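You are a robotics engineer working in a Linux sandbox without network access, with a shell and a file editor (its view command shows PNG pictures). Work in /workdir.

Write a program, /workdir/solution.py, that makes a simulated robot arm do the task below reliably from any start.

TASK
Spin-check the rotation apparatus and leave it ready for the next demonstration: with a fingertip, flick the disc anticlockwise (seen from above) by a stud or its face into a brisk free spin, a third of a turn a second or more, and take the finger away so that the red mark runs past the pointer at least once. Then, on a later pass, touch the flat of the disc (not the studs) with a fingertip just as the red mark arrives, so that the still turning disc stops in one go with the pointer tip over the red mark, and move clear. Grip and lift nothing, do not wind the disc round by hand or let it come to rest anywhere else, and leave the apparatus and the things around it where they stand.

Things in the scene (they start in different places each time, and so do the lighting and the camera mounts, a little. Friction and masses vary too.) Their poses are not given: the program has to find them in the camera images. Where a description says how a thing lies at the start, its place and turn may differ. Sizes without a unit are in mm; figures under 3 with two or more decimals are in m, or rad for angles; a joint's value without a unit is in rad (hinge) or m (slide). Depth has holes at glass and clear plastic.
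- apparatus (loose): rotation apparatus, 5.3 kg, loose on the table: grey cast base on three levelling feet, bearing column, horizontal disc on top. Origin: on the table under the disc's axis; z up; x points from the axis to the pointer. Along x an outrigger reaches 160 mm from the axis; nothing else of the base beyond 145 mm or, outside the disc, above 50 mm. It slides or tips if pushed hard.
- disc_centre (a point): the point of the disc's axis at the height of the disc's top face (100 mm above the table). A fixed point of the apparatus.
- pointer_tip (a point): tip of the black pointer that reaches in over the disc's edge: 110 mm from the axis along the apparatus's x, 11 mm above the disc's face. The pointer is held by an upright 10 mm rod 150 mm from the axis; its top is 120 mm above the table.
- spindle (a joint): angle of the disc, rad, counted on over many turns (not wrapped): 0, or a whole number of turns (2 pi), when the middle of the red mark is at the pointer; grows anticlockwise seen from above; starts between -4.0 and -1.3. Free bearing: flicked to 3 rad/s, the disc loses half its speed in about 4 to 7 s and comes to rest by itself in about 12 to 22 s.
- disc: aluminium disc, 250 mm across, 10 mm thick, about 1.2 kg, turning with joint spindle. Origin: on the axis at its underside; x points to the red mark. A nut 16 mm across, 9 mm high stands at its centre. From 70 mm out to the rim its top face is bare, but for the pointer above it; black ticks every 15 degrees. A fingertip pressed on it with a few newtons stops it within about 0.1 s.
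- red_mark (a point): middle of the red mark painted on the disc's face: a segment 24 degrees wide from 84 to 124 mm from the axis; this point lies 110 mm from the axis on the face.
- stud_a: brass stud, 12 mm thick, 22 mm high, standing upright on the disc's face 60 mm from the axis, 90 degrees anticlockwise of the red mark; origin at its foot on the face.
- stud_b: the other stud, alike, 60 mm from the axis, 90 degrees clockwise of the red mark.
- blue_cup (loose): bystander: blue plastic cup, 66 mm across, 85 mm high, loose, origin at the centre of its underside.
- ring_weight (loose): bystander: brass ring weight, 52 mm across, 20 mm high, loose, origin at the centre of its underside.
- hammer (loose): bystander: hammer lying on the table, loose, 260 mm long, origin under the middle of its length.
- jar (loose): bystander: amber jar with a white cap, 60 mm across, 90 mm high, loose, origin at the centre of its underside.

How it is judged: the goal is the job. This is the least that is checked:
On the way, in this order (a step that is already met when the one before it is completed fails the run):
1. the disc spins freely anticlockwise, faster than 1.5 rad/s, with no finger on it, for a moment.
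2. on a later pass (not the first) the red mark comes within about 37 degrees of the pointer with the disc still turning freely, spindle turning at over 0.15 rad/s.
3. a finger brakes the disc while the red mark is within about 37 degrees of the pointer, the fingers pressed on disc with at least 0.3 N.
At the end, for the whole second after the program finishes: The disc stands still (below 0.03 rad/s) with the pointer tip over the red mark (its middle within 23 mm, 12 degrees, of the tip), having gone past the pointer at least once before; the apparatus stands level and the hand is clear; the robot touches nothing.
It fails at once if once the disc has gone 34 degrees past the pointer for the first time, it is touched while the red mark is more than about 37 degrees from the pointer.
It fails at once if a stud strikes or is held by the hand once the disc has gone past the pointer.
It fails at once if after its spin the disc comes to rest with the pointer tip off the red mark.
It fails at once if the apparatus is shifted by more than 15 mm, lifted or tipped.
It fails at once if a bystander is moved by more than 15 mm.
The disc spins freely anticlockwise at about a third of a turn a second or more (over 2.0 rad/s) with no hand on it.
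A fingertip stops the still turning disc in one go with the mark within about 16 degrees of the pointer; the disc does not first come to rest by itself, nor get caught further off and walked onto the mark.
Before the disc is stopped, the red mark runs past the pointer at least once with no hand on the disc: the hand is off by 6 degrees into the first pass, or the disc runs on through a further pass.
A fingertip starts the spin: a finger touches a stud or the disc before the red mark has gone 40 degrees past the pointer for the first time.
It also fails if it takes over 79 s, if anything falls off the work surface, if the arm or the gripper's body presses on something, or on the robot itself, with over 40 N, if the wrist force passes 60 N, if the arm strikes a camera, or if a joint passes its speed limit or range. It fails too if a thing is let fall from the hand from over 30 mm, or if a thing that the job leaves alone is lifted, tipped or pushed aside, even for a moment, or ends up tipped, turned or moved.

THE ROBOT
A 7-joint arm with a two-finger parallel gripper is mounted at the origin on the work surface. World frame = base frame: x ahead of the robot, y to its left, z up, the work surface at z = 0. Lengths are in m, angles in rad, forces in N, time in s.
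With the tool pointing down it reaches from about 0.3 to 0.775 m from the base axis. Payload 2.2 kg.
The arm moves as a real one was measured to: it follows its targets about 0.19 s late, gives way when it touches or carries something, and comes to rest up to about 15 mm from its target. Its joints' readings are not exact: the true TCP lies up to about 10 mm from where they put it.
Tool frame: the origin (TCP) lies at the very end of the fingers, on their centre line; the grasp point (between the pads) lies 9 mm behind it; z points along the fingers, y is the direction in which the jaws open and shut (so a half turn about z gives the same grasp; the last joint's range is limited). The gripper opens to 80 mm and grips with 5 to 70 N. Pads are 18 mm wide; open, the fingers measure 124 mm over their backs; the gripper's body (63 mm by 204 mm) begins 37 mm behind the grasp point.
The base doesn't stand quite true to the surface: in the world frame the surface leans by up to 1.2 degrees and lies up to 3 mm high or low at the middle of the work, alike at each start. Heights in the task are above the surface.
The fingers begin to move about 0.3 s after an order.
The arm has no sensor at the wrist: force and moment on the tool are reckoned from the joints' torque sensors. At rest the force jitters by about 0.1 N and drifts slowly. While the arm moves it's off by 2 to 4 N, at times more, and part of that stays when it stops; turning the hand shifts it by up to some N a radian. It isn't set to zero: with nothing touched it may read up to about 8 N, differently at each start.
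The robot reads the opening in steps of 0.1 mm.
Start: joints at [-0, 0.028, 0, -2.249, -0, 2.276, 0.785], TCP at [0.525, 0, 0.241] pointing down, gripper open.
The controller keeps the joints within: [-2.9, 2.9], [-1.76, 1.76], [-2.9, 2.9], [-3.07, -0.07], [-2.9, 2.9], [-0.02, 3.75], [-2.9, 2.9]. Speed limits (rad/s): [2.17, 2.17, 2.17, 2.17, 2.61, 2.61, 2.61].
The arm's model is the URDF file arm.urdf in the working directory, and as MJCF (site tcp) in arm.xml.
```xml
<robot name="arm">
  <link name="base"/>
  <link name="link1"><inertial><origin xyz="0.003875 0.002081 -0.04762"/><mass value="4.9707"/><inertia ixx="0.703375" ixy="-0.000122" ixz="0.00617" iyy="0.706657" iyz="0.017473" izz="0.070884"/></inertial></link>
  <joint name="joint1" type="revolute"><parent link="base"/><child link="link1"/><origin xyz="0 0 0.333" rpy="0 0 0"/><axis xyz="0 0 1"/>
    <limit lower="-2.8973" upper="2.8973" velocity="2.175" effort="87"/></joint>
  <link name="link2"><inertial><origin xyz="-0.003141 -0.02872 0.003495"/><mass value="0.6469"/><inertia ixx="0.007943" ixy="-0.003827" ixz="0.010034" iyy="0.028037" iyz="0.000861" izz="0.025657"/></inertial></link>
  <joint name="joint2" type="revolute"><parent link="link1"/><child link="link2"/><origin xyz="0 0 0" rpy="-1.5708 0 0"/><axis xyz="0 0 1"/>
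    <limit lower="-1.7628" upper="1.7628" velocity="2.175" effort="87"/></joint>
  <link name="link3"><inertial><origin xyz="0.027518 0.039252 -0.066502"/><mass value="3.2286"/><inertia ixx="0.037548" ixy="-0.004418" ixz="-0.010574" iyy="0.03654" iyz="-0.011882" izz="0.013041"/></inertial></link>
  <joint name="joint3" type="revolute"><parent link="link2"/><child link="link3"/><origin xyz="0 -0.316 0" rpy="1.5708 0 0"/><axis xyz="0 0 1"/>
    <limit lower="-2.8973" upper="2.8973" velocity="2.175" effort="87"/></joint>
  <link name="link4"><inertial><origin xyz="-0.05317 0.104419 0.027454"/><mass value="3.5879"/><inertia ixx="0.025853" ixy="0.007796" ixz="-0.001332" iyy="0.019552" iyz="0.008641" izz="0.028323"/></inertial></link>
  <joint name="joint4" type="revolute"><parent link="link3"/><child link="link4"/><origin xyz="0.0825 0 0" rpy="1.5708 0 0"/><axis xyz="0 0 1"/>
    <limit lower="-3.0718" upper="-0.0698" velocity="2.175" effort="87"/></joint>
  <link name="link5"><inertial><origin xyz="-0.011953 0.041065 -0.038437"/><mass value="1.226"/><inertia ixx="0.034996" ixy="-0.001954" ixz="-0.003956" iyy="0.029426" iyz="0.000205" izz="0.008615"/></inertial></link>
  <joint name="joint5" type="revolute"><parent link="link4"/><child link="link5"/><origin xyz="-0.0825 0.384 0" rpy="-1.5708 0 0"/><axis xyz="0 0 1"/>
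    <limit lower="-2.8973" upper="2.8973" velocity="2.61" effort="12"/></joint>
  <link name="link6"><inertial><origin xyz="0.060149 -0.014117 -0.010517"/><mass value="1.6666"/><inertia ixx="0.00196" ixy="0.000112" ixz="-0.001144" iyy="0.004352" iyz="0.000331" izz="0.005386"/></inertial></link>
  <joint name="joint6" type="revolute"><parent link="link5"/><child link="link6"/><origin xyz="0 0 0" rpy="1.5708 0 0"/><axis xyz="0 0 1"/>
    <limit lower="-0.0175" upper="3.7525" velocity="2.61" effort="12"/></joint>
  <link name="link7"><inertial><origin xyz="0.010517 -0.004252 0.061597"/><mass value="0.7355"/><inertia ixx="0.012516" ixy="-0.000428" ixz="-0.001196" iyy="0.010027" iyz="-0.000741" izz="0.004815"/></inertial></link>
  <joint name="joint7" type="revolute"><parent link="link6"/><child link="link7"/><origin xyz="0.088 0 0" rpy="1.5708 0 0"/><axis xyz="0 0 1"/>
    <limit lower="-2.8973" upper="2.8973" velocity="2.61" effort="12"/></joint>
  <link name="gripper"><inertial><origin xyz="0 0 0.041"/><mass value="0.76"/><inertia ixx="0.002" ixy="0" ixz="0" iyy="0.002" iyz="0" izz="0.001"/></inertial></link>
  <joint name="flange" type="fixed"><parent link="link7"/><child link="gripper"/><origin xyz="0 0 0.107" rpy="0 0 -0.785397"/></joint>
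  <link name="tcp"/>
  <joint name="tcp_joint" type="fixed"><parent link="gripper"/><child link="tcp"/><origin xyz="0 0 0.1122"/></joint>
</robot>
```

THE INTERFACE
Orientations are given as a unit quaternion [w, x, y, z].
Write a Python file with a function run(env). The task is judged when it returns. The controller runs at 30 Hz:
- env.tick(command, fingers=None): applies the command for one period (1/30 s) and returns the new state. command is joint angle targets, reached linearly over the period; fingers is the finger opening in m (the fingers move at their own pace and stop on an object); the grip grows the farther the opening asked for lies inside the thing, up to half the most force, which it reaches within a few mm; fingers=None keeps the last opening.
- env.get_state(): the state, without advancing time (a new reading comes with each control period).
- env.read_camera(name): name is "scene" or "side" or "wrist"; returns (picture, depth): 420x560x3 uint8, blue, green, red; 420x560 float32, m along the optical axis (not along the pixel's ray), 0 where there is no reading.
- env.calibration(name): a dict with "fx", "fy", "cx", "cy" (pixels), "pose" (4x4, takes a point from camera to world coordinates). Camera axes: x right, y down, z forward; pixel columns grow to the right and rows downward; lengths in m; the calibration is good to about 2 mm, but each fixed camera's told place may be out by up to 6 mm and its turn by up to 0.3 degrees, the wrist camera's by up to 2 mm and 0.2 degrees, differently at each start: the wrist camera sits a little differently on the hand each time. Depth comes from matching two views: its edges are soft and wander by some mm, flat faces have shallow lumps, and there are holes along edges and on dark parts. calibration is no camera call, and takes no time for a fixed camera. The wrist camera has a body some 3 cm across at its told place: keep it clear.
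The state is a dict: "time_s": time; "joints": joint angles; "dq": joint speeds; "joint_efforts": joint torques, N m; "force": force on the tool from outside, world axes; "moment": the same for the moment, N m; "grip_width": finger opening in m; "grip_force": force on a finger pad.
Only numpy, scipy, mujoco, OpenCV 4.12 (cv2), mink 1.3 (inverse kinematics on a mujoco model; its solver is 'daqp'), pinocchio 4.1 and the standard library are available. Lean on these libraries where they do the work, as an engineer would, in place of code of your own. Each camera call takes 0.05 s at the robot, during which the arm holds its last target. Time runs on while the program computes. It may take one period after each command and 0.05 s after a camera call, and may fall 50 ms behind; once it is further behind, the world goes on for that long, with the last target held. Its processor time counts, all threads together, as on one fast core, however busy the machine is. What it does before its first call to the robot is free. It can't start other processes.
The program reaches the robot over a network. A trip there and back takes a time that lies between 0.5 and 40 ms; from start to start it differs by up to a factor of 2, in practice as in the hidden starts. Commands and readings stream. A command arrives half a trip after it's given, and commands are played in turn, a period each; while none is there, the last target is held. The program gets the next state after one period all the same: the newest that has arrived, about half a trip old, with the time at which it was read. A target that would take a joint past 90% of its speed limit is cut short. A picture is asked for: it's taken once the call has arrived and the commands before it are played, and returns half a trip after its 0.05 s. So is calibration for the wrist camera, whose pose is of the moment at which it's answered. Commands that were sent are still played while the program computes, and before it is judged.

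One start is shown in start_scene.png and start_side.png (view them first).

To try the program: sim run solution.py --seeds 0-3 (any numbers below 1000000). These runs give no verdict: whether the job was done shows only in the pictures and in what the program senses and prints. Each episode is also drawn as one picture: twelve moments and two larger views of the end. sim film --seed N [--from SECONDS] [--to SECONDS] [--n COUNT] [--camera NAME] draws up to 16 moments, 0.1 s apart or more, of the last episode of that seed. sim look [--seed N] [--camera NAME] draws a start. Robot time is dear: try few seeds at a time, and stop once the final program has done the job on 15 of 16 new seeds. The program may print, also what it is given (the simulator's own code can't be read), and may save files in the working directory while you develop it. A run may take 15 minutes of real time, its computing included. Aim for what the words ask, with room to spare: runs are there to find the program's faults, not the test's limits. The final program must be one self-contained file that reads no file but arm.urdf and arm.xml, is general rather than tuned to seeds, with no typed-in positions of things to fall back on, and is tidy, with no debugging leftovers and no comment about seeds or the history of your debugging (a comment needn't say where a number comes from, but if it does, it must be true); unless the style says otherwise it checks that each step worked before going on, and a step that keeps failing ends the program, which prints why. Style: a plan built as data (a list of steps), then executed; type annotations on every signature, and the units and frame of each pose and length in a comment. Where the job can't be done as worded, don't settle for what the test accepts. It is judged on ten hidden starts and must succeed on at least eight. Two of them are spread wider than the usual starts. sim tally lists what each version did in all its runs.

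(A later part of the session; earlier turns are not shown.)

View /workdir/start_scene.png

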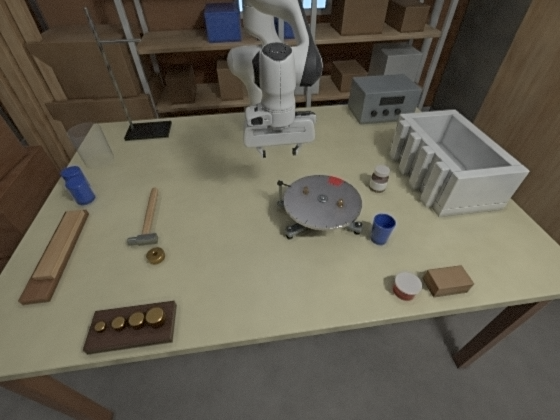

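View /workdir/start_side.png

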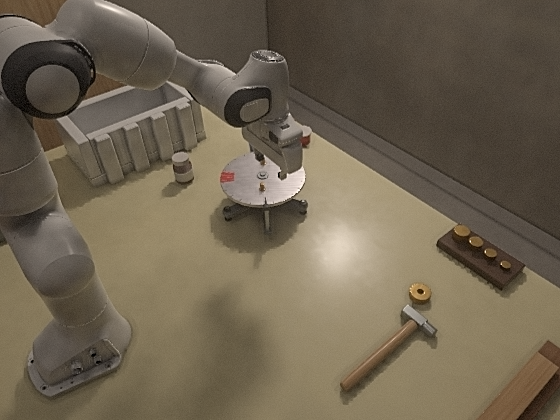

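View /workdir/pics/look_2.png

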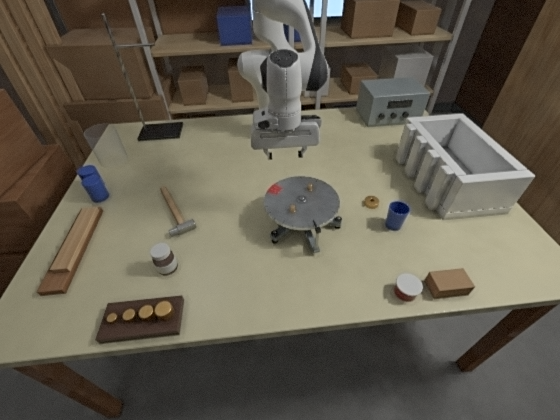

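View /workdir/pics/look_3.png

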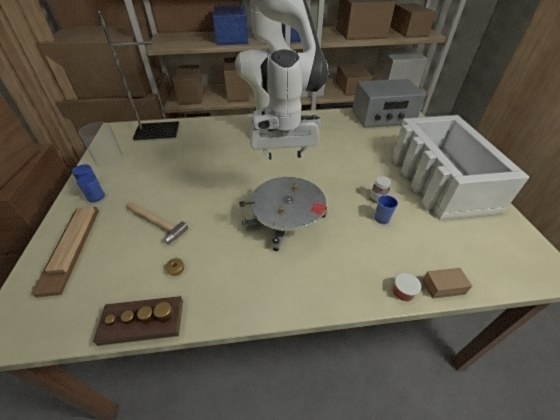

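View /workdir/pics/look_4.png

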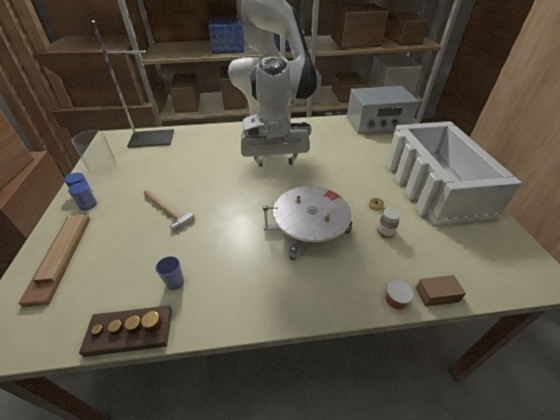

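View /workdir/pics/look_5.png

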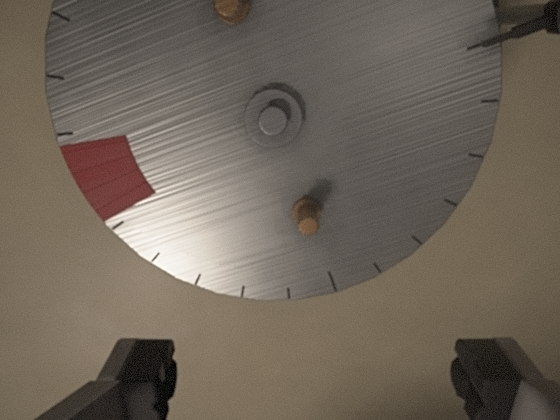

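```bash
mkdir -p /workdir/dev && cd /workdir && cat > dev/probe.py <<'E'
import numpy as np, mujoco, mink, pickle, time
from scipy.spatial.transform import Rotation as Rot
M=mujoco.MjModel.from_xml_path('arm.xml'); cfg=mink.Configuration(M); D=mujoco.MjData(M)
def fk(q):
    D.qpos[:]=q; mujoco.mj_kinematics(M,D); T=np.eye(4); T[:3,:3]=D.site_xmat[0].reshape(3,3); T[:3,3]=D.site_xpos[0]; return T
task=mink.FrameTask('tcp','site',1,1,lm_damping=1e-6); post=mink.PostureTask(M,1e-3)
def ik(p,yaw,q):
    R=Rot.from_euler('z',yaw).as_matrix()@np.diag([1,-1,-1.])
    task.set_target(mink.SE3.from_rotation_and_translation(mink.SO3.from_matrix(R),np.array(p)))
    cfg.update(q)
    for i in range(3): cfg.integrate_inplace(mink.solve_ik(cfg,[task,post],1,'daqp',1e-8),1)
    return cfg.q.copy()
def run(env):
    s=env.get_state(); q=np.array(s['joints']); post.set_target(q); log=[]; shots=[]
    p=fk(q)[:3,3].copy(); yaw=0
    print(fk(q), s)
    def shot():
        d={'state':env.get_state()}
        for c in ('scene','side','wrist'):
            t0=env.get_state()['time_s']; im=env.read_camera(c); t1=env.get_state()['time_s']; d[c]=(*im,env.calibration(c)); print(c,t0,t1,env.get_state()['time_s'])
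        print(np.linalg.inv(fk(env.get_state()['joints']))@d['wrist'][2]['pose'])
        shots.append(d)
    def go(p1,y1,T,hold=0.8):
        nonlocal p,yaw,q
        n=int(T*30); p1=np.array(p1)
        for i in range(1,n+int(hold*30)+1):
            u=min(i/n,1); u=u**3*(10-15*u+6*u*u)
            pc=p+(p1-p)*u
            q=ik(pc,yaw+(y1-yaw)*u,q); s=env.tick(q,0.0); log.append((pc,q,s))
        p=p1;yaw=y1
    shot()
    go([.5,.05,.36],0,1.2); shot()
    go([.52,.05,.2],0,1.2,1.5); shot()
    go([.52,.05,.19],0,.3,1.2); go([.52,.05,.18],0,.3,1.2); go([.52,.05,.2],0,.3,1.2)
    go([.52,.13,.2],0,.7,1.2); go([.60,.13,.2],0,.7,1.2); go([.52,.05,.2],0,.7,1.2)
    go([.55,.05,.3],1.5,1.5); shot()
    pickle.dump((log,shots),open('dev/probe.pkl','wb'))
E
sim run dev/probe.py --seeds 2; ls dev
```

```text
seed 2: ran (19.72 s, 0.06 s of it while the program computed)
  peaks (forces smoothed over 0.04 s; joint_speed as a share of its limit): {'wrist_N': 1.71, 'joint_speed': 0.69}
  printed:
    [[ 9.99997684e-01  1.08511469e-05 -2.15196639e-03  5.24324676e-01]
     [ 1.08662481e-05 -1.00000000e+00  7.00570304e-06  9.67059449e-06]
     [-2.15196631e-03 -7.02907062e-06 -9.99997684e-01  2.40217773e-01]
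     [ 0.00000000e+00  0.00000000e+00  0.00000000e+00  1.00000000e+00]] {'time_s': 0.0, 'joints': array([-9.20219530e-05,  2.81977233e-02,  1.04476667e-04, -2.25028816e+00,
           -4.27857110e-06,  2.27633391e+00,  7.85401128e-01]), 'dq': array([ 0.0007355 ,  0.00048095,  0.00086237, -0.00098398,  0.00049617,
            0.00022719,  0.00032952]), 'joint_efforts': array([-2.23436406e-01, -3.08161526e+01, -1.95001531e-01,  2.22150896e+01,
            3.12680296e-01,  2.55157983e+00,  2.09513750e-02]), 'force': array([-0.17729293,  0.16381648, -2.6487811 ]), 'moment': array([ 0.19737307, -0.02338913, -0.01879353]), 'grip_force': 0.0, 'grip_width': 0.080496}
    scene 0.0 0.0667 0.0667
    side 0.0667 0.15 0.15
    wrist 0.15 0.2333 0.275
    [[-2.29348772e-03 -9.24145939e-01 -3.82032751e-01  8.38695530e-02]
     [ 9.99997369e-01 -2.09906715e-03 -9.25672732e-04 -1.16312699e-02]
     [ 5.35442971e-05 -3.82033869e-01  9.24148321e-01 -9.28177829e-02]
     [ 0.00000000e+00  0.00000000e+00  0.00000000e+00  1.00000000e+00]]
    scene 2.275 2.3583 2.3583
    side 2.3583 2.4417 2.4417
    wrist 2.4417 2.525 2.5583
    [[-2.29152545e-03 -9.24147216e-01 -3.82029674e-01  8.38709151e-02]
     [ 9.99997373e-01 -2.09707491e-03 -9.25356098e-04 -1.16298487e-02]
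     [ 5.40204171e-05 -3.82030791e-01  9.24149594e-01 -9.28178554e-02]
     [ 0.00000000e+00  0.00000000e+00  0.00000000e+00  1.00000000e+00]]
    scene 5.2583 5.3417 5.3417
    side 5.3417 5.4333 5.4333
    wrist 5.4333 5.5167 5.55
    [[-2.30522488e-03 -9.24145754e-01 -3.82033128e-01  8.38710961e-02]
     [ 9.99997342e-01 -2.10987055e-03 -9.30261817e-04 -1.16249411e-02]
     [ 5.36570603e-05 -3.82034257e-01  9.24148161e-01 -9.28162084e-02]
     [ 0.00000000e+00  0.00000000e+00  0.00000000e+00  1.00000000e+00]]
    scene 18.05 18.1333 18.1333
    side 18.1333 18.2167 18.2167
    wrist 18.2167 18.3 18.3417
    [[-2.28098407e-03 -9.24144709e-01 -3.82035801e-01  8.38734503e-02]
     [ 9.99997396e-01 -2.08160254e-03 -9.35190255e-04 -1.16351376e-02]
     [ 6.90044324e-05 -3.82036939e-01  9.24147051e-01 -9.28156732e-02]
     [ 0.00000000e+00  0.00000000e+00  0.00000000e+00  1.00000000e+00]]
seed 2 drawn, picture: /workdir/pics/film_1_2.png
1 run
probe.pkl
probe.py
```

```bash
cd /workdir && cat > dev/a.py <<'E'
import pickle,numpy as np,cv2,sys
sys.path.insert(0,'dev'); from probe import fk
np.set_printoptions(precision=4,suppress=True,linewidth=200)
log,shots=pickle.load(open('dev/probe.pkl','rb'))
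for c in ('scene','side','wrist'): print(shots[0][c][2])
rows=[]
for d in shots:
    im,dep,_=d['wrist']; rows.append(np.hstack([im,cv2.applyColorMap(np.clip(dep/0.5*255,0,255).astype('u1'),cv2.COLORMAP_JET)]))
cv2.imwrite('dev/w.png',np.vstack(rows))
for i,(pc,q,s) in enumerate(log):
    if i>=60 and i%2==0 and i<470: print(i,round(s['time_s'],3),pc*1e3,((fk(s['joints'])[:3,3]-pc)*1e3).round(1),((s['joints']-q)*1e3).round(1),s['force'].round(1))
E
python3 dev/a.py
```

View /workdir/dev/w.png

```text
{'fx': 296.83234080861905, 'fy': 296.83234080861905, 'cx': 279.4630919884024, 'cy': 206.3109274045256, 'pose': array([[ 0.1062,  0.6959, -0.7102,  1.2683],
       [ 0.9943, -0.0815,  0.0688, -0.0845],
       [-0.01  , -0.7135, -0.7006,  0.7638],
       [ 0.    ,  0.    ,  0.    ,  1.    ]])}
{'fx': 459.37779897894893, 'fy': 459.37779897894893, 'cx': 287.3306093701206, 'cy': 207.26477839972642, 'pose': array([[ 0.754 , -0.4401,  0.4876, -0.0266],
       [-0.6568, -0.5157,  0.5502, -0.7112],
       [ 0.0093, -0.7351, -0.6779,  0.9423],
       [ 0.    ,  0.    ,  0.    ,  1.    ]])}
{'fx': 404.76927425964413, 'fy': 404.76927425964413, 'cx': 281.6901426820471, 'cy': 205.3050129925746, 'pose': array([[-0.0023, -0.9233, -0.384 ,  0.6084],
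       [-1.    ,  0.0021,  0.0009,  0.0116],
       [-0.0001,  0.384 , -0.9233,  0.3329],
       [ 0.    ,  0.    ,  0.    ,  1.    ]])}
60 2.592 [500.0041  50.     359.9671] [ 1.  -3.8 -5.5] [  1.6   0.   -6.  -16.5  -9.6  25.7 -11.5] [-0.9 -1.1 -4.5]
62 2.658 [500.1018  50.     359.186 ] [ 0.9 -3.8 -4.7] [  1.5  -0.8  -6.  -15.3  -9.6  23.8 -11.6] [-0.9 -1.2 -4.5]
64 2.725 [500.4304  50.     356.5568] [ 0.6 -3.8 -2.1] [  1.5  -3.4  -6.  -11.4  -9.5  17.1 -11.6] [-0.6 -1.3 -4.2]
66 2.792 [501.0748  50.     351.4013] [-0.1 -3.8  3.1] [  1.3  -8.8  -5.9  -3.7  -9.2   4.1 -11.7] [-0.7 -1.2 -4.2]
68 2.858 [502.0703  50.     343.4375] [-1.  -3.8 11. ] [  1.1 -17.4  -5.7   7.7  -8.7 -15.9 -11.9] [-0.8 -1.2 -4.3]
70 2.925 [503.4101  50.     332.7188] [-2.5 -3.8 21. ] [  0.7 -28.9  -5.5  21.8  -8.1 -42.9 -12.2] [ 0.1 -0.3 -4.5]
72 2.992 [505.0534  50.     319.5729] [-4.8 -3.9 31.6] [  0.2 -42.5  -5.1  36.1  -7.2 -76.  -12.5] [ 1.4 -1.4 -2. ]
74 3.058 [506.9324  50.     304.5409] [-7.4 -4.  41.5] [  -0.4  -57.3   -4.5   47.5   -6.  -108.9  -13. ] [-0.7 -0.9 -0.9]
76 3.125 [508.9605  50.     288.3162] [-8.9 -3.9 49.5] [  -1.2  -71.7   -3.7   53.6   -4.6 -132.1  -13.5] [-1.  -1.  -2.2]
78 3.192 [511.0395  50.     271.6838] [-9.6 -3.9 54.6] [  -2.2  -84.1   -2.7   53.9   -3.  -145.9  -14.2] [-1.3 -1.7 -1.5]
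80 3.258 [513.0676  50.     255.4591] [-10.   -3.7  56.6] [  -3.3  -92.9   -1.5   49.5   -1.2 -151.1  -14.8] [-1.5 -1.3 -1.2]
82 3.325 [514.9466  50.     240.4271] [-10.   -3.5  55.3] [  -4.5  -96.9   -0.1   41.9    0.5 -148.6  -15.4] [ 1.  -0.3 -1.7]
84 3.392 [516.5899  50.     227.2812] [-9.7 -3.3 51.1] [  -5.7  -95.3    1.3   32.7    2.1 -139.3  -15.9] [ 1.3 -1.5 -2.3]
86 3.458 [517.9297  50.     216.5625] [-9.3 -3.1 44.6] [  -6.8  -87.8    2.6   23.4    3.4 -124.5  -16.2] [ 1.6 -1.6 -1.7]
88 3.525 [518.9252  50.     208.5987] [-8.6 -2.8 36.1] [  -7.7  -75.     3.7   15.3    4.4 -105.7  -16.3] [ 0.8 -1.6 -1.4]
90 3.592 [519.5696  50.     203.4432] [-7.8 -2.5 26.6] [ -8.3 -58.1   4.5   9.2   5.1 -84.7 -16.3] [ 2.2 -2.3 -1.9]
92 3.658 [519.8982  50.     200.814 ] [-6.8 -2.3 16.9] [ -8.6 -39.1   4.9   5.1   5.4 -63.6 -16.2] [-1.3 -1.5 -4.8]
94 3.725 [519.9959  50.     200.0329] [-5.7 -2.1  8.2] [ -8.7 -20.6   5.    3.2   5.5 -44.9 -16. ] [-0.3 -1.  -2.8]
96 3.792 [520.  50. 200.] [-4.7 -1.9  1.6] [ -8.7  -6.    5.    2.8   5.5 -31.2 -15.9] [-0.  -1.5 -1.4]
98 3.858 [520.  50. 200.] [-4.  -1.8 -2.3] [ -8.7   2.9   5.    2.8   5.5 -23.  -15.8] [ 0.3 -0.8 -1.9]
100 3.925 [520.  50. 200.] [-3.7 -1.7 -3.8] [ -8.7   6.4   5.    2.8   5.5 -19.5 -15.7] [ 0.1 -1.  -1.1]
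102 3.992 [520.  50. 200.] [-3.6 -1.7 -3.9] [ -8.7   6.6   5.    2.8   5.5 -18.4 -15.7] [ 0.4 -0.8 -0.9]
104 4.058 [520.  50. 200.] [-3.4 -1.7 -3.8] [ -8.7   6.6   5.    2.8   5.5 -17.7 -15.6] [ 1.3 -1.5 -1.3]
106 4.125 [520.  50. 200.] [-3.3 -1.7 -3.8] [ -8.7   6.6   5.    2.8   5.5 -17.4 -15.6] [ 1.1 -1.6 -0.4]
108 4.192 [520.  50. 200.] [-3.3 -1.7 -3.8] [ -8.7   6.6   5.    2.8   5.5 -17.2 -15.6] [ 0.8 -1.5 -0.2]
110 4.258 [520.  50. 200.] [-3.3 -1.7 -3.7] [ -8.7   6.6   5.    2.8   5.5 -17.2 -15.6] [ 0.9 -1.5 -0.2]
112 4.325 [520.  50. 200.] [-3.3 -1.7 -3.7] [ -8.7   6.6   5.    2.8   5.5 -17.1 -15.6] [ 1.3 -1.4 -0.3]
114 4.392 [520.  50. 200.] [-3.3 -1.7 -3.7] [ -8.7   6.6   5.    2.8   5.5 -17.1 -15.6] [ 1.6 -1.4  0.1]
116 4.458 [520.  50. 200.] [-3.3 -1.7 -3.7] [ -8.7   6.6   5.    2.8   5.5 -17.1 -15.6] [ 1.6 -1.1  0.3]
118 4.525 [520.  50. 200.] [-3.3 -1.7 -3.7] [ -8.7   6.6   5.    2.8   5.5 -17.1 -15.6] [ 1.8 -1.   0.2]
120 4.592 [520.  50. 200.] [-3.3 -1.7 -3.7] [ -8.7   6.6   5.    2.8   5.5 -17.1 -15.6] [ 1.6 -1.   0.4]
122 4.658 [520.  50. 200.] [-3.3 -1.7 -3.7] [ -8.7   6.6   5.    2.8   5.5 -17.1 -15.6] [ 1.7 -1.   0.5]
124 4.725 [520.  50. 200.] [-3.3 -1.7 -3.7] [ -8.7   6.6   5.    2.8   5.5 -17.1 -15.6] [ 1.9 -1.1  0.4]
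126 4.792 [520.  50. 200.] [-3.3 -1.7 -3.7] [ -8.7   6.6   5.    2.8   5.5 -17.1 -15.6] [ 2.  -1.   0.4]
128 4.858 [520.  50. 200.] [-3.3 -1.7 -3.7] [ -8.7   6.6   5.    2.8   5.5 -17.1 -15.6] [ 2.2 -1.   0.3]
130 4.925 [520.  50. 200.] [-3.3 -1.7 -3.7] [ -8.7   6.6   5.    2.8   5.5 -17.1 -15.6] [ 2.  -1.1  0.5]
132 4.992 [520.  50. 200.] [-3.3 -1.7 -3.7] [ -8.7   6.6   5.    2.8   5.5 -17.1 -15.6] [ 2.  -1.   0.5]
134 5.058 [520.  50. 200.] [-3.3 -1.7 -3.7] [ -8.7   6.6   5.    2.8   5.5 -17.1 -15.6] [ 2.1 -0.9  0.4]
136 5.125 [520.  50. 200.] [-3.3 -1.7 -3.7] [ -8.7   6.6   5.    2.8   5.5 -17.1 -15.6] [ 2.2 -1.1  0.3]
138 5.192 [520.  50. 200.] [-3.3 -1.7 -3.7] [ -8.7   6.6   5.    2.8   5.5 -17.1 -15.6] [ 2.2 -1.   0.4]
140 5.258 [520.  50. 200.] [-3.3 -1.7 -3.7] [ -8.7   6.6   5.    2.8   5.5 -17.1 -15.6] [ 2.1 -1.1  0.4]
142 5.617 [520.      50.     199.2359] [-3.3 -1.7 -3. ] [ -8.8   5.3   5.1   3.4   5.6 -19.  -15.7] [ 1.8 -1.   0.6]
144 5.683 [520.      50.     196.0331] [-3.3 -1.7  0.2] [ -9.2  -0.5   5.5   5.5   5.9 -26.9 -15.9] [ 1.8 -1.1  0.6]
146 5.75 [520.      50.     192.0988] [-3.2 -1.7  4.2] [ -9.7  -7.7   6.    8.1   6.4 -36.5 -16.2] [ 1.5 -1.3  0.4]
148 5.817 [520.      50.     190.1153] [-3.  -1.7  6.2] [-10.  -11.3   6.3   9.2   6.6 -40.4 -16.3] [ 0.9 -1.2  1. ]
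150 5.883 [520.  50. 190.] [-2.9 -1.6  5.9] [-10.  -11.    6.3   8.3   6.6 -37.5 -16.2] [ 0.2 -1.1  0.1]
152 5.95 [520.  50. 190.] [-2.9 -1.6  4.6] [-10.   -9.2   6.3   6.5   6.6 -32.9 -16.1] [ 0.4  0.1 -1.7]
154 6.017 [520.  50. 190.] [-3.1 -1.6  3. ] [-10.   -6.6   6.3   5.    6.6 -29.  -16.1] [-0.2  0.1 -2.6]
156 6.083 [520.  50. 190.] [-3.2 -1.6  1.6] [-10.   -4.1   6.3   4.2   6.6 -26.3 -16.1] [ 0.3  1.2 -2.6]
158 6.15 [520.  50. 190.] [-3.2 -1.6  0.7] [-10.   -2.2   6.3   4.    6.6 -24.9 -16. ] [ 0.9 -0.2 -1.9]
160 6.217 [520.  50. 190.] [-3.2 -1.6  0.2] [-10.   -1.2   6.3   4.1   6.6 -24.1 -16.1] [ 1.2 -0.8 -1.6]
162 6.283 [520.  50. 190.] [-3.2 -1.6  0.1] [-10.   -1.    6.3   4.    6.6 -23.9 -16. ] [ 1.6 -1.2 -2.1]
164 6.35 [520.  50. 190.] [-3.1 -1.6  0.1] [-10.   -1.    6.3   4.1   6.6 -23.8 -16. ] [ 2.  -1.7 -2. ]
166 6.417 [520.  50. 190.] [-3.1 -1.6  0.1] [-10.   -1.    6.3   4.1   6.6 -23.7 -16. ] [ 1.9 -1.5 -2.1]
168 6.483 [520.  50. 190.] [-3.1 -1.6  0.1] [-10.   -1.    6.3   4.1   6.6 -23.7 -16. ] [ 1.5 -1.6 -2.1]
170 6.55 [520.  50. 190.] [-3.1 -1.6  0.1] [-10.   -1.    6.3   4.1   6.6 -23.6 -16. ] [ 1.5 -1.7 -2.1]
172 6.617 [520.  50. 190.] [-3.1 -1.6  0.1] [-10.   -1.    6.3   4.1   6.6 -23.6 -16. ] [ 1.3 -1.6 -2.1]
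174 6.683 [520.  50. 190.] [-3.1 -1.6  0.1] [-10.   -1.    6.3   4.1   6.6 -23.6 -16. ] [ 1.3 -1.6 -2.2]
176 6.75 [520.  50. 190.] [-3.1 -1.6  0.1] [-10.   -1.    6.3   4.1   6.6 -23.6 -16. ] [ 1.5 -1.6 -2.2]
178 6.817 [520.  50. 190.] [-3.1 -1.6  0.1] [-10.   -1.    6.3   4.1   6.6 -23.6 -16.1] [ 1.6 -1.5 -2.1]
180 6.883 [520.  50. 190.] [-3.1 -1.6  0.1] [-10.   -1.    6.3   4.1   6.6 -23.6 -16. ] [ 1.6 -1.6 -2.2]
182 6.95 [520.  50. 190.] [-3.1 -1.6  0.1] [-10.   -1.    6.3   4.1   6.6 -23.6 -16. ] [ 1.5 -1.5 -2.3]
184 7.017 [520.  50. 190.] [-3.1 -1.6  0.1] [-10.   -1.    6.3   4.1   6.6 -23.6 -16. ] [ 1.5 -1.7 -1.9]
186 7.083 [520.      50.     189.8847] [-3.1 -1.6  0.3] [-10.   -1.2   6.3   4.1   6.6 -23.9 -16. ] [ 1.3 -1.6 -2. ]
188 7.15 [520.      50.     187.9012] [-3.1 -1.6  2.2] [-10.3  -4.9   6.6   5.3   6.8 -28.8 -16.2] [ 1.3 -1.5 -1.9]
190 7.217 [520.      50.     183.9669] [-3.1 -1.6  6.2] [-10.8 -12.3   7.2   7.6   7.3 -38.4 -16.5] [ 1.2 -1.4 -2. ]
192 7.283 [520.      50.     180.7641] [-3.  -1.6  9.2] [-11.3 -18.1   7.7   9.2   7.6 -45.4 -16.7] [ 0.3 -1.6 -1.2]
194 7.35 [520.  50. 180.] [-2.9 -1.6  9.1] [-11.4 -18.1   7.8   8.4   7.7 -43.5 -16.7] [-0.1  1.2 -2.2]
196 7.417 [520.  50. 180.] [-3.  -1.5  7.1] [-11.3 -14.8   7.8   6.3   7.7 -37.4 -16.6] [ 0.6 -0.2 -1.4]
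198 7.483 [520.  50. 180.] [-3.2 -1.5  4.5] [-11.3 -10.3   7.8   4.4   7.7 -31.5 -16.5] [-2.1 -0.  -3.4]
200 7.55 [520.  50. 180.] [-3.4 -1.5  2.2] [-11.3  -6.    7.8   3.5   7.7 -27.3 -16.5] [-2.1 -2.1 -1.6]
202 7.617 [520.  50. 180.] [-3.4 -1.5  0.7] [-11.3  -2.7   7.8   3.5   7.7 -24.9 -16.5] [-0.4 -1.8 -1.5]
204 7.683 [520.  50. 180.] [-3.3 -1.4 -0.1] [-11.3  -0.9   7.8   3.4   7.7 -23.5 -16.5] [-0.5 -1.9 -3.3]
206 7.75 [520.  50. 180.] [-3.3 -1.4 -0.4] [-11.3  -0.4   7.8   3.4   7.7 -23.1 -16.5] [ 0.2 -1.5 -3.8]
208 7.817 [520.  50. 180.] [-3.3 -1.4 -0.3] [-11.3  -0.4   7.8   3.4   7.7 -22.9 -16.5] [-0.2 -0.9 -4. ]
210 7.883 [520.  50. 180.] [-3.3 -1.4 -0.3] [-11.3  -0.4   7.8   3.4   7.7 -22.8 -16.5] [-0.2 -1.2 -4. ]
212 7.95 [520.  50. 180.] [-3.2 -1.4 -0.3] [-11.3  -0.4   7.8   3.4   7.7 -22.8 -16.5] [-0.1 -1.3 -3.7]
214 8.017 [520.  50. 180.] [-3.2 -1.4 -0.3] [-11.3  -0.4   7.8   3.4   7.7 -22.7 -16.5] [ 0.  -1.5 -3.7]
216 8.083 [520.  50. 180.] [-3.2 -1.4 -0.3] [-11.3  -0.4   7.8   3.4   7.7 -22.7 -16.5] [-0.  -1.1 -3.5]
218 8.15 [520.  50. 180.] [-3.2 -1.4 -0.3] [-11.3  -0.4   7.8   3.4   7.7 -22.7 -16.5] [ 0.2 -1.2 -3.6]
220 8.217 [520.  50. 180.] [-3.2 -1.4 -0.3] [-11.3  -0.4   7.8   3.4   7.7 -22.7 -16.5] [ 0.  -1.2 -3.6]
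222 8.283 [520.  50. 180.] [-3.2 -1.4 -0.3] [-11.3  -0.4   7.8   3.4   7.7 -22.7 -16.5] [ 0.  -1.2 -3.5]
224 8.35 [520.  50. 180.] [-3.2 -1.4 -0.3] [-11.3  -0.4   7.8   3.4   7.7 -22.7 -16.5] [-0.  -1.2 -3.5]
226 8.417 [520.  50. 180.] [-3.2 -1.4 -0.3] [-11.3  -0.4   7.8   3.4   7.7 -22.7 -16.5] [ 0.  -1.2 -3.6]
228 8.483 [520.  50. 180.] [-3.2 -1.4 -0.3] [-11.3  -0.5   7.8   3.4   7.7 -22.7 -16.5] [ 0.1 -1.3 -3.6]
230 8.55 [520.  50. 180.] [-3.2 -1.4 -0.3] [-11.3  -0.4   7.8   3.4   7.7 -22.7 -16.5] [ 0.1 -1.3 -3.7]
232 8.617 [520.      50.     181.5282] [-3.2 -1.4 -1.8] [-11.1   2.5   7.6   2.6   7.5 -19.  -16.4] [ 0.  -1.4 -3.7]
234 8.683 [520.      50.     187.9337] [-3.2 -1.4 -8.3] [-10.2  14.6   6.6  -1.1   6.8  -3.2 -15.9] [ 0.2 -1.3 -3.6]
236 8.75 [520.      50.     195.8025] [ -3.2  -1.4 -16.1] [ -9.2  29.    5.5  -6.    6.   16.2 -15.3] [ 0.  -1.4 -3.7]
238 8.817 [520.      50.     199.7693] [ -3.1  -1.4 -19.9] [ -8.7  36.    5.   -8.5   5.5  26.  -15. ] [ 0.2 -1.7 -3.8]
240 8.883 [520.  50. 200.] [ -2.3  -1.4 -18.7] [ -8.7  34.5   5.   -7.5   5.5  26.6 -15. ] [ 0.6  0.1 -4.8]
242 8.95 [520.  50. 200.] [ -0.9  -1.3 -15.7] [ -8.7  30.1   5.   -5.8   5.5  26.6 -15. ] [-0.7  0.5 -5.3]
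244 9.017 [520.  50. 200.] [  0.4  -1.2 -12.3] [ -8.7  24.3   5.   -4.8   5.5  26.6 -15. ] [-2.  -2.2 -2.7]
246 9.083 [520.  50. 200.] [ 1.2 -1.2 -9.6] [ -8.7  19.    5.   -4.8   5.5  26.6 -15. ] [-0.1  0.1 -3.7]
248 9.15 [520.  50. 200.] [ 1.6 -1.1 -7.8] [ -8.7  15.5   5.   -4.8   5.5  26.3 -15. ] [-0.5 -3.  -4.3]
250 9.217 [520.  50. 200.] [ 1.8 -1.1 -6.9] [ -8.7  13.9   5.   -4.8   5.5  26.1 -15. ] [-1.  -2.7 -4.3]
252 9.283 [520.  50. 200.] [ 1.8 -1.1 -6.8] [ -8.7  13.6   5.   -4.8   5.5  26.1 -15. ] [-0.3 -2.7 -5.2]
254 9.35 [520.  50. 200.] [ 1.8 -1.1 -6.8] [ -8.7  13.6   5.   -4.8   5.5  26.  -15. ] [-0.6 -2.2 -4.6]
256 9.417 [520.  50. 200.] [ 1.8 -1.1 -6.8] [ -8.7  13.6   5.   -4.8   5.5  26.  -15. ] [-0.9 -2.4 -4.7]
258 9.483 [520.  50. 200.] [ 1.8 -1.1 -6.8] [ -8.7  13.6   5.   -4.8   5.5  26.  -15. ] [-1.1 -2.3 -4.4]
260 9.55 [520.  50. 200.] [ 1.8 -1.1 -6.8] [ -8.7  13.6   5.   -4.8   5.5  26.  -15. ] [-1.3 -2.6 -4.3]
262 9.617 [520.  50. 200.] [ 1.8 -1.1 -6.8] [ -8.7  13.6   5.   -4.8   5.5  26.  -15. ] [-1.3 -2.5 -4.1]
264 9.683 [520.  50. 200.] [ 1.8 -1.1 -6.8] [ -8.7  13.6   5.   -4.8   5.5  26.  -15. ] [-1.  -2.4 -4. ]
266 9.75 [520.  50. 200.] [ 1.8 -1.1 -6.8] [ -8.7  13.6   5.   -4.8   5.5  26.  -15. ] [-1.1 -2.4 -3.7]
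268 9.817 [520.  50. 200.] [ 1.8 -1.1 -6.8] [ -8.7  13.6   5.   -4.8   5.5  26.  -15. ] [-1.3 -2.2 -4. ]
270 9.883 [520.  50. 200.] [ 1.8 -1.1 -6.8] [ -8.7  13.6   5.   -4.8   5.5  26.  -15. ] [-1.  -2.1 -4.1]
272 9.95 [520.  50. 200.] [ 1.8 -1.1 -6.8] [ -8.7  13.6   5.   -4.8   5.5  26.  -15. ] [-1.2 -2.1 -4.3]
274 10.017 [520.  50. 200.] [ 1.8 -1.1 -6.8] [ -8.7  13.6   5.   -4.8   5.5  26.  -15. ] [-1.2 -2.5 -4.3]
276 10.083 [520.      50.0803 200.    ] [ 1.8 -1.2 -6.8] [ -8.8  13.6   4.9  -4.9   5.5  26.  -15.1] [-1.  -2.3 -4.2]
278 10.15 [520.      51.8611 200.    ] [ 1.8 -3.  -6.8] [-10.7  13.1   3.5  -5.5   5.7  26.1 -18.7] [-1.1 -2.5 -4.4]
280 10.217 [520.      57.3088 200.    ] [ 1.8 -8.4 -6.8] [-16.5  11.6  -1.1  -7.5   6.4  26.6 -29.5] [-1.1 -2.5 -4.3]
282 10.283 [520.      66.7901 200.    ] [  1.8 -17.7  -6.8] [-26.3   8.7  -8.8 -11.4   7.6  27.7 -48. ] [-1.1 -2.4 -4.7]
284 10.35 [520.      79.4306 200.    ] [  1.7 -29.1  -6.8] [-37.7   4.  -19.  -17.6   9.4  29.3 -70.2] [-0.6 -2.  -4.4]
286 10.417 [520.     93.566 200.   ] [  1.3 -39.8  -6.8] [-47.3  -2.2 -29.4 -25.8  11.7  31.4 -90.5] [ 1.  -3.6 -3.4]
288 10.483 [520.     107.1937 200.    ] [  0.7 -46.4  -6.7] [ -53.2   -9.   -35.5  -34.6   14.    33.8 -103.2] [-0.1 -3.2 -4.5]
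290 10.55 [520.     118.4239 200.    ] [ -0.2 -46.8  -6.1] [ -53.3  -15.3  -35.6  -41.7   16.1   35.6 -104.6] [-0.2 -3.8 -2.9]
292 10.617 [520.     125.9307 200.    ] [ -1.3 -40.5  -5.1] [-46.1 -19.9 -30.5 -45.   17.6  35.7 -93.9] [ 0.7 -0.6 -3.4]
294 10.683 [520.     129.4039 200.    ] [ -2.7 -29.3  -3.7] [-32.7 -21.7 -22.4 -43.8  18.3  34.1 -74.2] [ 0.9 -1.7 -4.7]
296 10.75 [520. 130. 200.] [ -3.9 -16.4  -2.5] [-16.9 -20.9 -13.9 -39.3  18.2  31.7 -51.3] [ 0.1 -2.5 -2.4]
298 10.817 [520. 130. 200.] [-4.9 -6.1 -1.7] [ -3.6 -19.   -7.9 -34.7  17.5  29.6 -32.9] [-1.7 -2.3 -4. ]
300 10.883 [520. 130. 200.] [-5.4 -0.2 -1.4] [  4.7 -17.1  -5.  -31.4  16.7  28.4 -21.8] [-0.7 -1.4 -4.4]
302 10.95 [520. 130. 200.] [-5.4  1.9 -1.6] [  7.9 -15.4  -4.5 -29.4  16.2  27.8 -17.3] [ 1.2 -2.4 -4.3]
304 11.017 [520. 130. 200.] [-5.1  1.8 -1.9] [  7.8 -14.   -4.6 -28.4  16.2  27.7 -16.7] [ 0.6 -4.1 -2.8]
306 11.083 [520. 130. 200.] [-5.   1.8 -2.2] [  7.7 -12.8  -4.6 -27.6  16.2  27.7 -16.6] [ 1.1 -2.7 -2.7]
308 11.15 [520. 130. 200.] [-4.9  1.9 -2.4] [  7.7 -12.   -4.6 -27.2  16.2  27.7 -16.5] [ 0.6 -1.5 -2.7]
310 11.217 [520. 130. 200.] [-4.8  1.9 -2.6] [  7.7 -11.5  -4.6 -26.9  16.2  27.7 -16.5] [ 0.4 -1.8 -2. ]
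312 11.283 [520. 130. 200.] [-4.8  1.9 -2.6] [  7.7 -11.3  -4.6 -26.7  16.2  27.7 -16.5] [ 0.2 -1.5 -1.3]
314 11.35 [520. 130. 200.] [-4.8  1.9 -2.6] [  7.7 -11.3  -4.6 -26.7  16.2  27.7 -16.5] [ 0.2 -2.  -1.5]
316 11.417 [520. 130. 200.] [-4.7  1.9 -2.6] [  7.7 -11.3  -4.6 -26.6  16.2  27.7 -16.4] [-0.  -2.  -1.3]
318 11.483 [520. 130. 200.] [-4.7  1.9 -2.6] [  7.7 -11.3  -4.6 -26.5  16.2  27.7 -16.4] [-0.2 -2.4 -1.5]
320 11.55 [520. 130. 200.] [-4.7  1.9 -2.6] [  7.7 -11.3  -4.6 -26.5  16.2  27.7 -16.4] [-0.3 -2.3 -1.6]
322 11.617 [520. 130. 200.] [-4.7  1.9 -2.6] [  7.7 -11.3  -4.6 -26.5  16.2  27.7 -16.4] [-0.2 -2.1 -1.8]
324 11.683 [520. 130. 200.] [-4.7  1.9 -2.6] [  7.7 -11.3  -4.6 -26.5  16.2  27.7 -16.4] [-0.2 -2.4 -1.9]
326 11.75 [520. 130. 200.] [-4.7  1.9 -2.6] [  7.7 -11.3  -4.6 -26.5  16.2  27.7 -16.4] [ 0.  -2.4 -1.7]
328 11.817 [520. 130. 200.] [-4.7  1.9 -2.6] [  7.7 -11.3  -4.6 -26.5  16.2  27.7 -16.4] [ 0.1 -2.4 -1.6]
330 11.883 [520. 130. 200.] [-4.7  1.9 -2.6] [  7.7 -11.3  -4.6 -26.5  16.2  27.7 -16.4] [ 0.  -2.4 -1.7]
332 11.95 [520. 130. 200.] [-4.7  1.9 -2.6] [  7.7 -11.3  -4.6 -26.5  16.2  27.7 -16.4] [ 0.  -2.4 -1.5]
334 12.017 [520.5961 130.     200.    ] [-5.3  1.9 -2.6] [  7.6 -12.8  -4.3 -28.6  16.3  28.2 -16.3] [ 0.1 -2.4 -1.6]
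336 12.083 [524.0693 130.     200.    ] [-8.8  1.9 -2.6] [  6.9 -21.6  -2.2 -40.7  17.1  31.6 -15.3] [ 0.1 -2.5 -1.6]
338 12.15 [531.5761 130.     200.    ] [-16.2   1.9  -2.5] [  5.6 -40.5   2.2 -66.7  18.8  38.8 -13. ] [-0.1 -1.7 -1.8]
340 12.217 [542.8063 130.     200.    ] [-26.8   2.   -2.3] [   3.6  -67.8    8.5 -104.4   20.6   49.5   -9.5] [-0.1 -2.3 -1.9]
342 12.283 [556.434 130.    200.   ] [-38.1   2.1  -1.6] [   1.2  -98.2   15.  -146.3   21.4   61.9   -5. ] [-0.9 -1.4 -2.2]
344 12.35 [570.5694 130.     200.    ] [-47.3   1.9  -0.4] [  -1.  -124.8   20.  -182.6   20.7   73.1   -0.1] [-1.2 -0.3 -3. ]
346 12.417 [583.2099 130.     200.    ] [-51.9   1.6   1.2] [  -2.9 -141.1   22.2 -204.1   18.9   80.2    4.5] [-1.9 -2.8 -3.7]
348 12.483 [592.6912 130.     200.    ] [-50.7   1.    2.8] [  -4.2 -142.4   21.5 -204.3   16.7   80.8    8. ] [-1.9 -1.8 -5.5]
350 12.55 [598.1389 130.     200.    ] [-43.9   0.5   3.9] [  -4.9 -128.    18.3 -182.5   14.6   74.5   10. ] [-1.3 -1.  -2.8]
352 12.617 [599.9197 130.     200.    ] [-33.3  -0.    4. ] [  -5.1 -101.5   13.8 -144.6   13.    63.2   10.6] [-2.9 -0.9 -0.9]
354 12.683 [600. 130. 200.] [-22.5  -0.4   2.9] [  -5.1  -71.8    9.6 -104.1   12.    51.4   10.1] [ 0.3 -0.9 -1. ]
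356 12.75 [600. 130. 200.] [-14.3  -0.5   0.9] [ -5.1 -46.7   6.7 -72.3  11.5  42.9   9.2] [-0.8  0.1 -3.7]
358 12.817 [600. 130. 200.] [-9.  -0.3 -1.5] [ -5.1 -28.2   5.2 -51.   11.1  37.8   8.7] [-1.5 -1.5 -1.5]
360 12.883 [600. 130. 200.] [-6.1  0.1 -3.5] [ -5.1 -16.5   4.9 -38.6  10.8  35.    8.7] [ 0.2  0.2 -3.6]
362 12.95 [600. 130. 200.] [-4.6  0.4 -4.7] [ -5.1 -10.2   4.9 -32.1  10.5  33.3   8.7] [ 0.7 -1.1 -2.7]
364 13.017 [600. 130. 200.] [-4.1  0.5 -4.9] [ -5.1  -7.8   4.9 -29.1  10.3  31.9   8.7] [-0.7 -0.5 -3.4]
366 13.083 [600. 130. 200.] [-3.8  0.5 -4.6] [ -5.1  -7.6   4.9 -27.9  10.2  30.7   8.7] [-0.1 -1.1 -3. ]
368 13.15 [600. 130. 200.] [-3.6  0.5 -4.2] [ -5.1  -7.6   4.9 -26.7  10.2  29.7   8.7] [-1.2 -1.7 -2.3]
370 13.217 [600. 130. 200.] [-3.4  0.5 -4. ] [ -5.1  -7.6   4.9 -26.   10.2  29.    8.7] [-1.8 -1.7 -2.7]
372 13.283 [600. 130. 200.] [-3.4  0.5 -3.8] [ -5.1  -7.6   4.9 -25.6  10.2  28.7   8.7] [-1.7 -1.1 -2.3]
374 13.35 [600. 130. 200.] [-3.3  0.5 -3.8] [ -5.1  -7.6   4.9 -25.5  10.2  28.6   8.7] [-1.6 -1.4 -2.5]
376 13.417 [600. 130. 200.] [-3.3  0.6 -3.8] [ -5.1  -7.6   4.9 -25.5  10.2  28.5   8.7] [-1.8 -1.9 -2.3]
378 13.483 [600. 130. 200.] [-3.4  0.6 -3.8] [ -5.1  -7.6   4.9 -25.5  10.2  28.5   8.7] [-2.  -1.8 -2.3]
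380 13.55 [600. 130. 200.] [-3.4  0.6 -3.8] [ -5.1  -7.6   4.9 -25.5  10.2  28.5   8.7] [-2.1 -1.7 -2.4]
382 13.617 [600. 130. 200.] [-3.4  0.5 -3.8] [ -5.1  -7.6   4.9 -25.5  10.1  28.5   8.7] [-1.7 -1.5 -2.4]
384 13.683 [600. 130. 200.] [-3.4  0.5 -3.8] [ -5.1  -7.6   4.9 -25.5  10.2  28.5   8.7] [-1.4 -1.3 -2.5]
386 13.75 [600. 130. 200.] [-3.4  0.6 -3.8] [ -5.1  -7.6   4.9 -25.5  10.2  28.5   8.7] [-1.5 -1.3 -2.6]
388 13.817 [600. 130. 200.] [-3.4  0.5 -3.8] [ -5.1  -7.6   4.9 -25.5  10.2  28.5   8.7] [-1.1 -1.6 -2.7]
390 13.883 [599.9197 129.9197 200.    ] [-3.3  0.6 -3.8] [ -5.   -7.3   4.9 -25.1  10.1  28.3   8.8] [-1.  -1.5 -2.8]
392 13.95 [598.1389 128.1389 200.    ] [-1.5  2.4 -3.8] [ -2.6  -1.6   4.9 -16.4   9.8  25.4  11.2] [-1.  -1.5 -2.9]
394 14.017 [592.6912 122.6912 200.    ] [ 3.9  7.9 -3.8] [ 4.8 15.8  4.8  9.8  8.6 16.5 18.8] [-1.2 -1.7 -3.2]
396 14.083 [583.2099 113.2099 200.    ] [13.4 17.3 -3.8] [17.5 45.6  5.  54.4  6.4  1.5 32.4] [-0.9 -1.2 -3. ]
398 14.15 [570.5694 100.5694 200.    ] [25.9 29.2 -4.1] [ 34.2  84.6   5.2 111.1   3.2 -17.1  50.1] [ 1.4 -0.4 -1.8]
400 14.217 [556.434  86.434 200.   ] [38.4 40.5 -5.4] [ 51.6 125.1   4.9 166.4  -0.7 -35.9  68.2] [ 1.5  2.4 -4.2]
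402 14.283 [542.8063  72.8063 200.    ] [46.9 47.7 -7.7] [ 63.4 156.1   5.6 204.9  -4.7 -52.5  82.1] [-0.2  2.4 -1.9]
404 14.35 [531.5761  61.5761 200.    ] [49.7 48.4 -9.8] [ 66.  170.2   6.7 218.7  -7.9 -64.   87.4] [ 0.5 -1.2 -3.2]
406 14.417 [524.0693  54.0693 200.    ] [ 47.   42.2 -10.8] [ 59.  164.3   6.4 206.   -9.9 -65.1  81.8] [ 1.9  0.1 -5.5]
408 14.483 [520.5961  50.5961 200.    ] [ 39.3  30.6 -10.7] [ 44.7 141.1   3.7 172.  -10.8 -58.7  66.7] [ 1.9 -1.  -2.2]
410 14.55 [520.  50. 200.] [28.7 17.1 -9.6] [ 27.6 108.1  -0.3 128.  -10.9 -49.5  47.1] [ 0.3  0.3 -2.6]
412 14.617 [520.  50. 200.] [18.7  6.2 -7.9] [ 13.4  76.4  -3.6  88.3 -10.9 -41.4  30.9] [-0.1 -2.  -3.9]
414 14.683 [520.  50. 200.] [11.1 -0.2 -6. ] [  4.6  51.2  -5.1  58.6 -10.9 -35.5  21.2] [-0.1 -2.5 -4.2]
416 14.75 [520.  50. 200.] [ 6.  -2.4 -4.3] [  1.4  33.6  -5.2  39.1 -10.9 -31.6  17.4] [ 0.3 -0.1 -4.2]
418 14.817 [520.  50. 200.] [ 3.  -2.6 -3.1] [  1.6  23.   -5.   27.7 -10.9 -28.9  17. ] [-0.8 -2.3 -2.9]
420 14.883 [520.  50. 200.] [ 1.5 -2.7 -2.7] [  1.7  17.8  -5.1  21.6 -10.9 -26.9  17. ] [ 0.8 -0.8 -2.3]
422 14.95 [520.  50. 200.] [ 0.9 -2.7 -2.9] [  1.7  16.5  -5.1  19.1 -10.9 -25.3  16.9] [ 1.4 -0.3 -3.3]
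424 15.017 [520.  50. 200.] [ 0.6 -2.7 -3.3] [  1.7  16.4  -5.1  17.9 -10.9 -24.1  16.9] [ 0.1 -0.  -2.8]
426 15.083 [520.  50. 200.] [ 0.5 -2.7 -3.6] [  1.7  16.5  -5.   17.2 -10.9 -23.4  16.8] [-0.4  1.4 -2.9]
428 15.15 [520.  50. 200.] [ 0.4 -2.7 -3.7] [  1.7  16.5  -5.   16.8 -10.9 -23.1  16.8] [-1.   0.7 -2.5]
430 15.217 [520.  50. 200.] [ 0.4 -2.7 -3.7] [  1.7  16.4  -5.1  16.8 -10.9 -23.   16.8] [-1.1  0.7 -2.5]
432 15.283 [520.  50. 200.] [ 0.4 -2.7 -3.7] [  1.7  16.5  -5.1  16.8 -10.9 -22.9  16.8] [-0.9  0.8 -2.7]
434 15.35 [520.  50. 200.] [ 0.4 -2.7 -3.7] [  1.7  16.5  -5.   16.8 -10.9 -22.9  16.8] [-0.8  0.9 -2.8]
436 15.417 [520.  50. 200.] [ 0.4 -2.7 -3.7] [  1.7  16.5  -5.   16.8 -10.9 -22.8  16.8] [-0.5  0.9 -2.4]
438 15.483 [520.  50. 200.] [ 0.4 -2.7 -3.7] [  1.7  16.5  -5.1  16.8 -10.9 -22.8  16.8] [-0.6  1.  -1.9]
440 15.55 [520.  50. 200.] [ 0.4 -2.7 -3.7] [  1.7  16.5  -5.1  16.8 -10.9 -22.8  16.8] [-0.6  1.2 -1.9]
442 15.617 [520.  50. 200.] [ 0.4 -2.7 -3.7] [  1.7  16.5  -5.1  16.8 -10.9 -22.8  16.8] [-0.7  1.2 -1.9]
444 15.683 [520.  50. 200.] [ 0.4 -2.7 -3.7] [  1.7  16.5  -5.   16.8 -10.9 -22.8  16.8] [-0.5  1.  -2. ]
446 15.75 [520.  50. 200.] [ 0.4 -2.7 -3.7] [  1.7  16.4  -5.   16.8 -10.9 -22.8  16.8] [-0.9  1.  -2.1]
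448 15.817 [520.0246  50.     200.082 ] [ 0.4 -2.7 -3.8] [  1.8  16.5  -5.1  16.6 -10.9 -22.6  18. ] [-0.9  1.2 -2.1]
450 15.883 [520.1836  50.     200.612 ] [ 0.2 -2.7 -4.3] [  2.2  17.1  -5.5  15.7 -10.9 -21.2  26. ] [-0.9  1.3 -2. ]
452 15.95 [520.5765  50.     201.9216] [-0.2 -2.7 -5.6] [  3.2  18.4  -6.4  13.4 -10.9 -17.6  45.2] [-1.1  1.1 -1.7]
454 16.017 [521.2681  50.     204.2269] [-0.8 -2.7 -7.9] [  4.8  20.6  -8.    9.3 -10.9 -11.2  76.6] [-0.9  0.1 -0.5]
456 16.083 [522.2923  50.     207.6411] [ -1.9  -2.7 -11.3] [  7.1  23.8 -10.1   3.2 -10.9  -1.9 118.3] [-0.1  0.2 -2. ]
458 16.15 [523.6561  50.     212.1869] [ -3.2  -2.7 -15.7] [  9.8  27.6 -12.6  -5.  -11.   10.5 167.2] [ 1.2 -1.4 -3.7]
460 16.217 [525.3426  50.     217.8087] [ -4.7  -2.7 -20.5] [ 12.7  31.  -15.2 -15.5 -11.2  25.8 219.6] [ 0.8 -4.3 -2.8]
462 16.283 [527.3157  50.     224.3858] [ -5.9  -2.5 -25.2] [ 15.6  33.3 -17.6 -27.3 -11.4  43.7 271.9] [ 0.5 -1.7 -4.3]
464 16.35 [529.5232  50.     231.744 ] [ -6.5  -2.2 -29.3] [ 18.2  34.7 -19.4 -39.2 -11.7  63.7 320.7] [ 0.9 -0.7 -4.1]
466 16.417 [531.9006  50.     239.6687] [ -6.6  -1.7 -32.7] [ 20.4  35.  -20.7 -50.  -12.1  82.5 363.1] [ 1.8  0.5 -5.3]
468 16.483 [534.3752  50.     247.9174] [ -6.9  -1.3 -35.1] [ 22.1  34.2 -21.4 -58.5 -12.5  94.4 396.5] [-0.6 -1.9 -3.2]
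```

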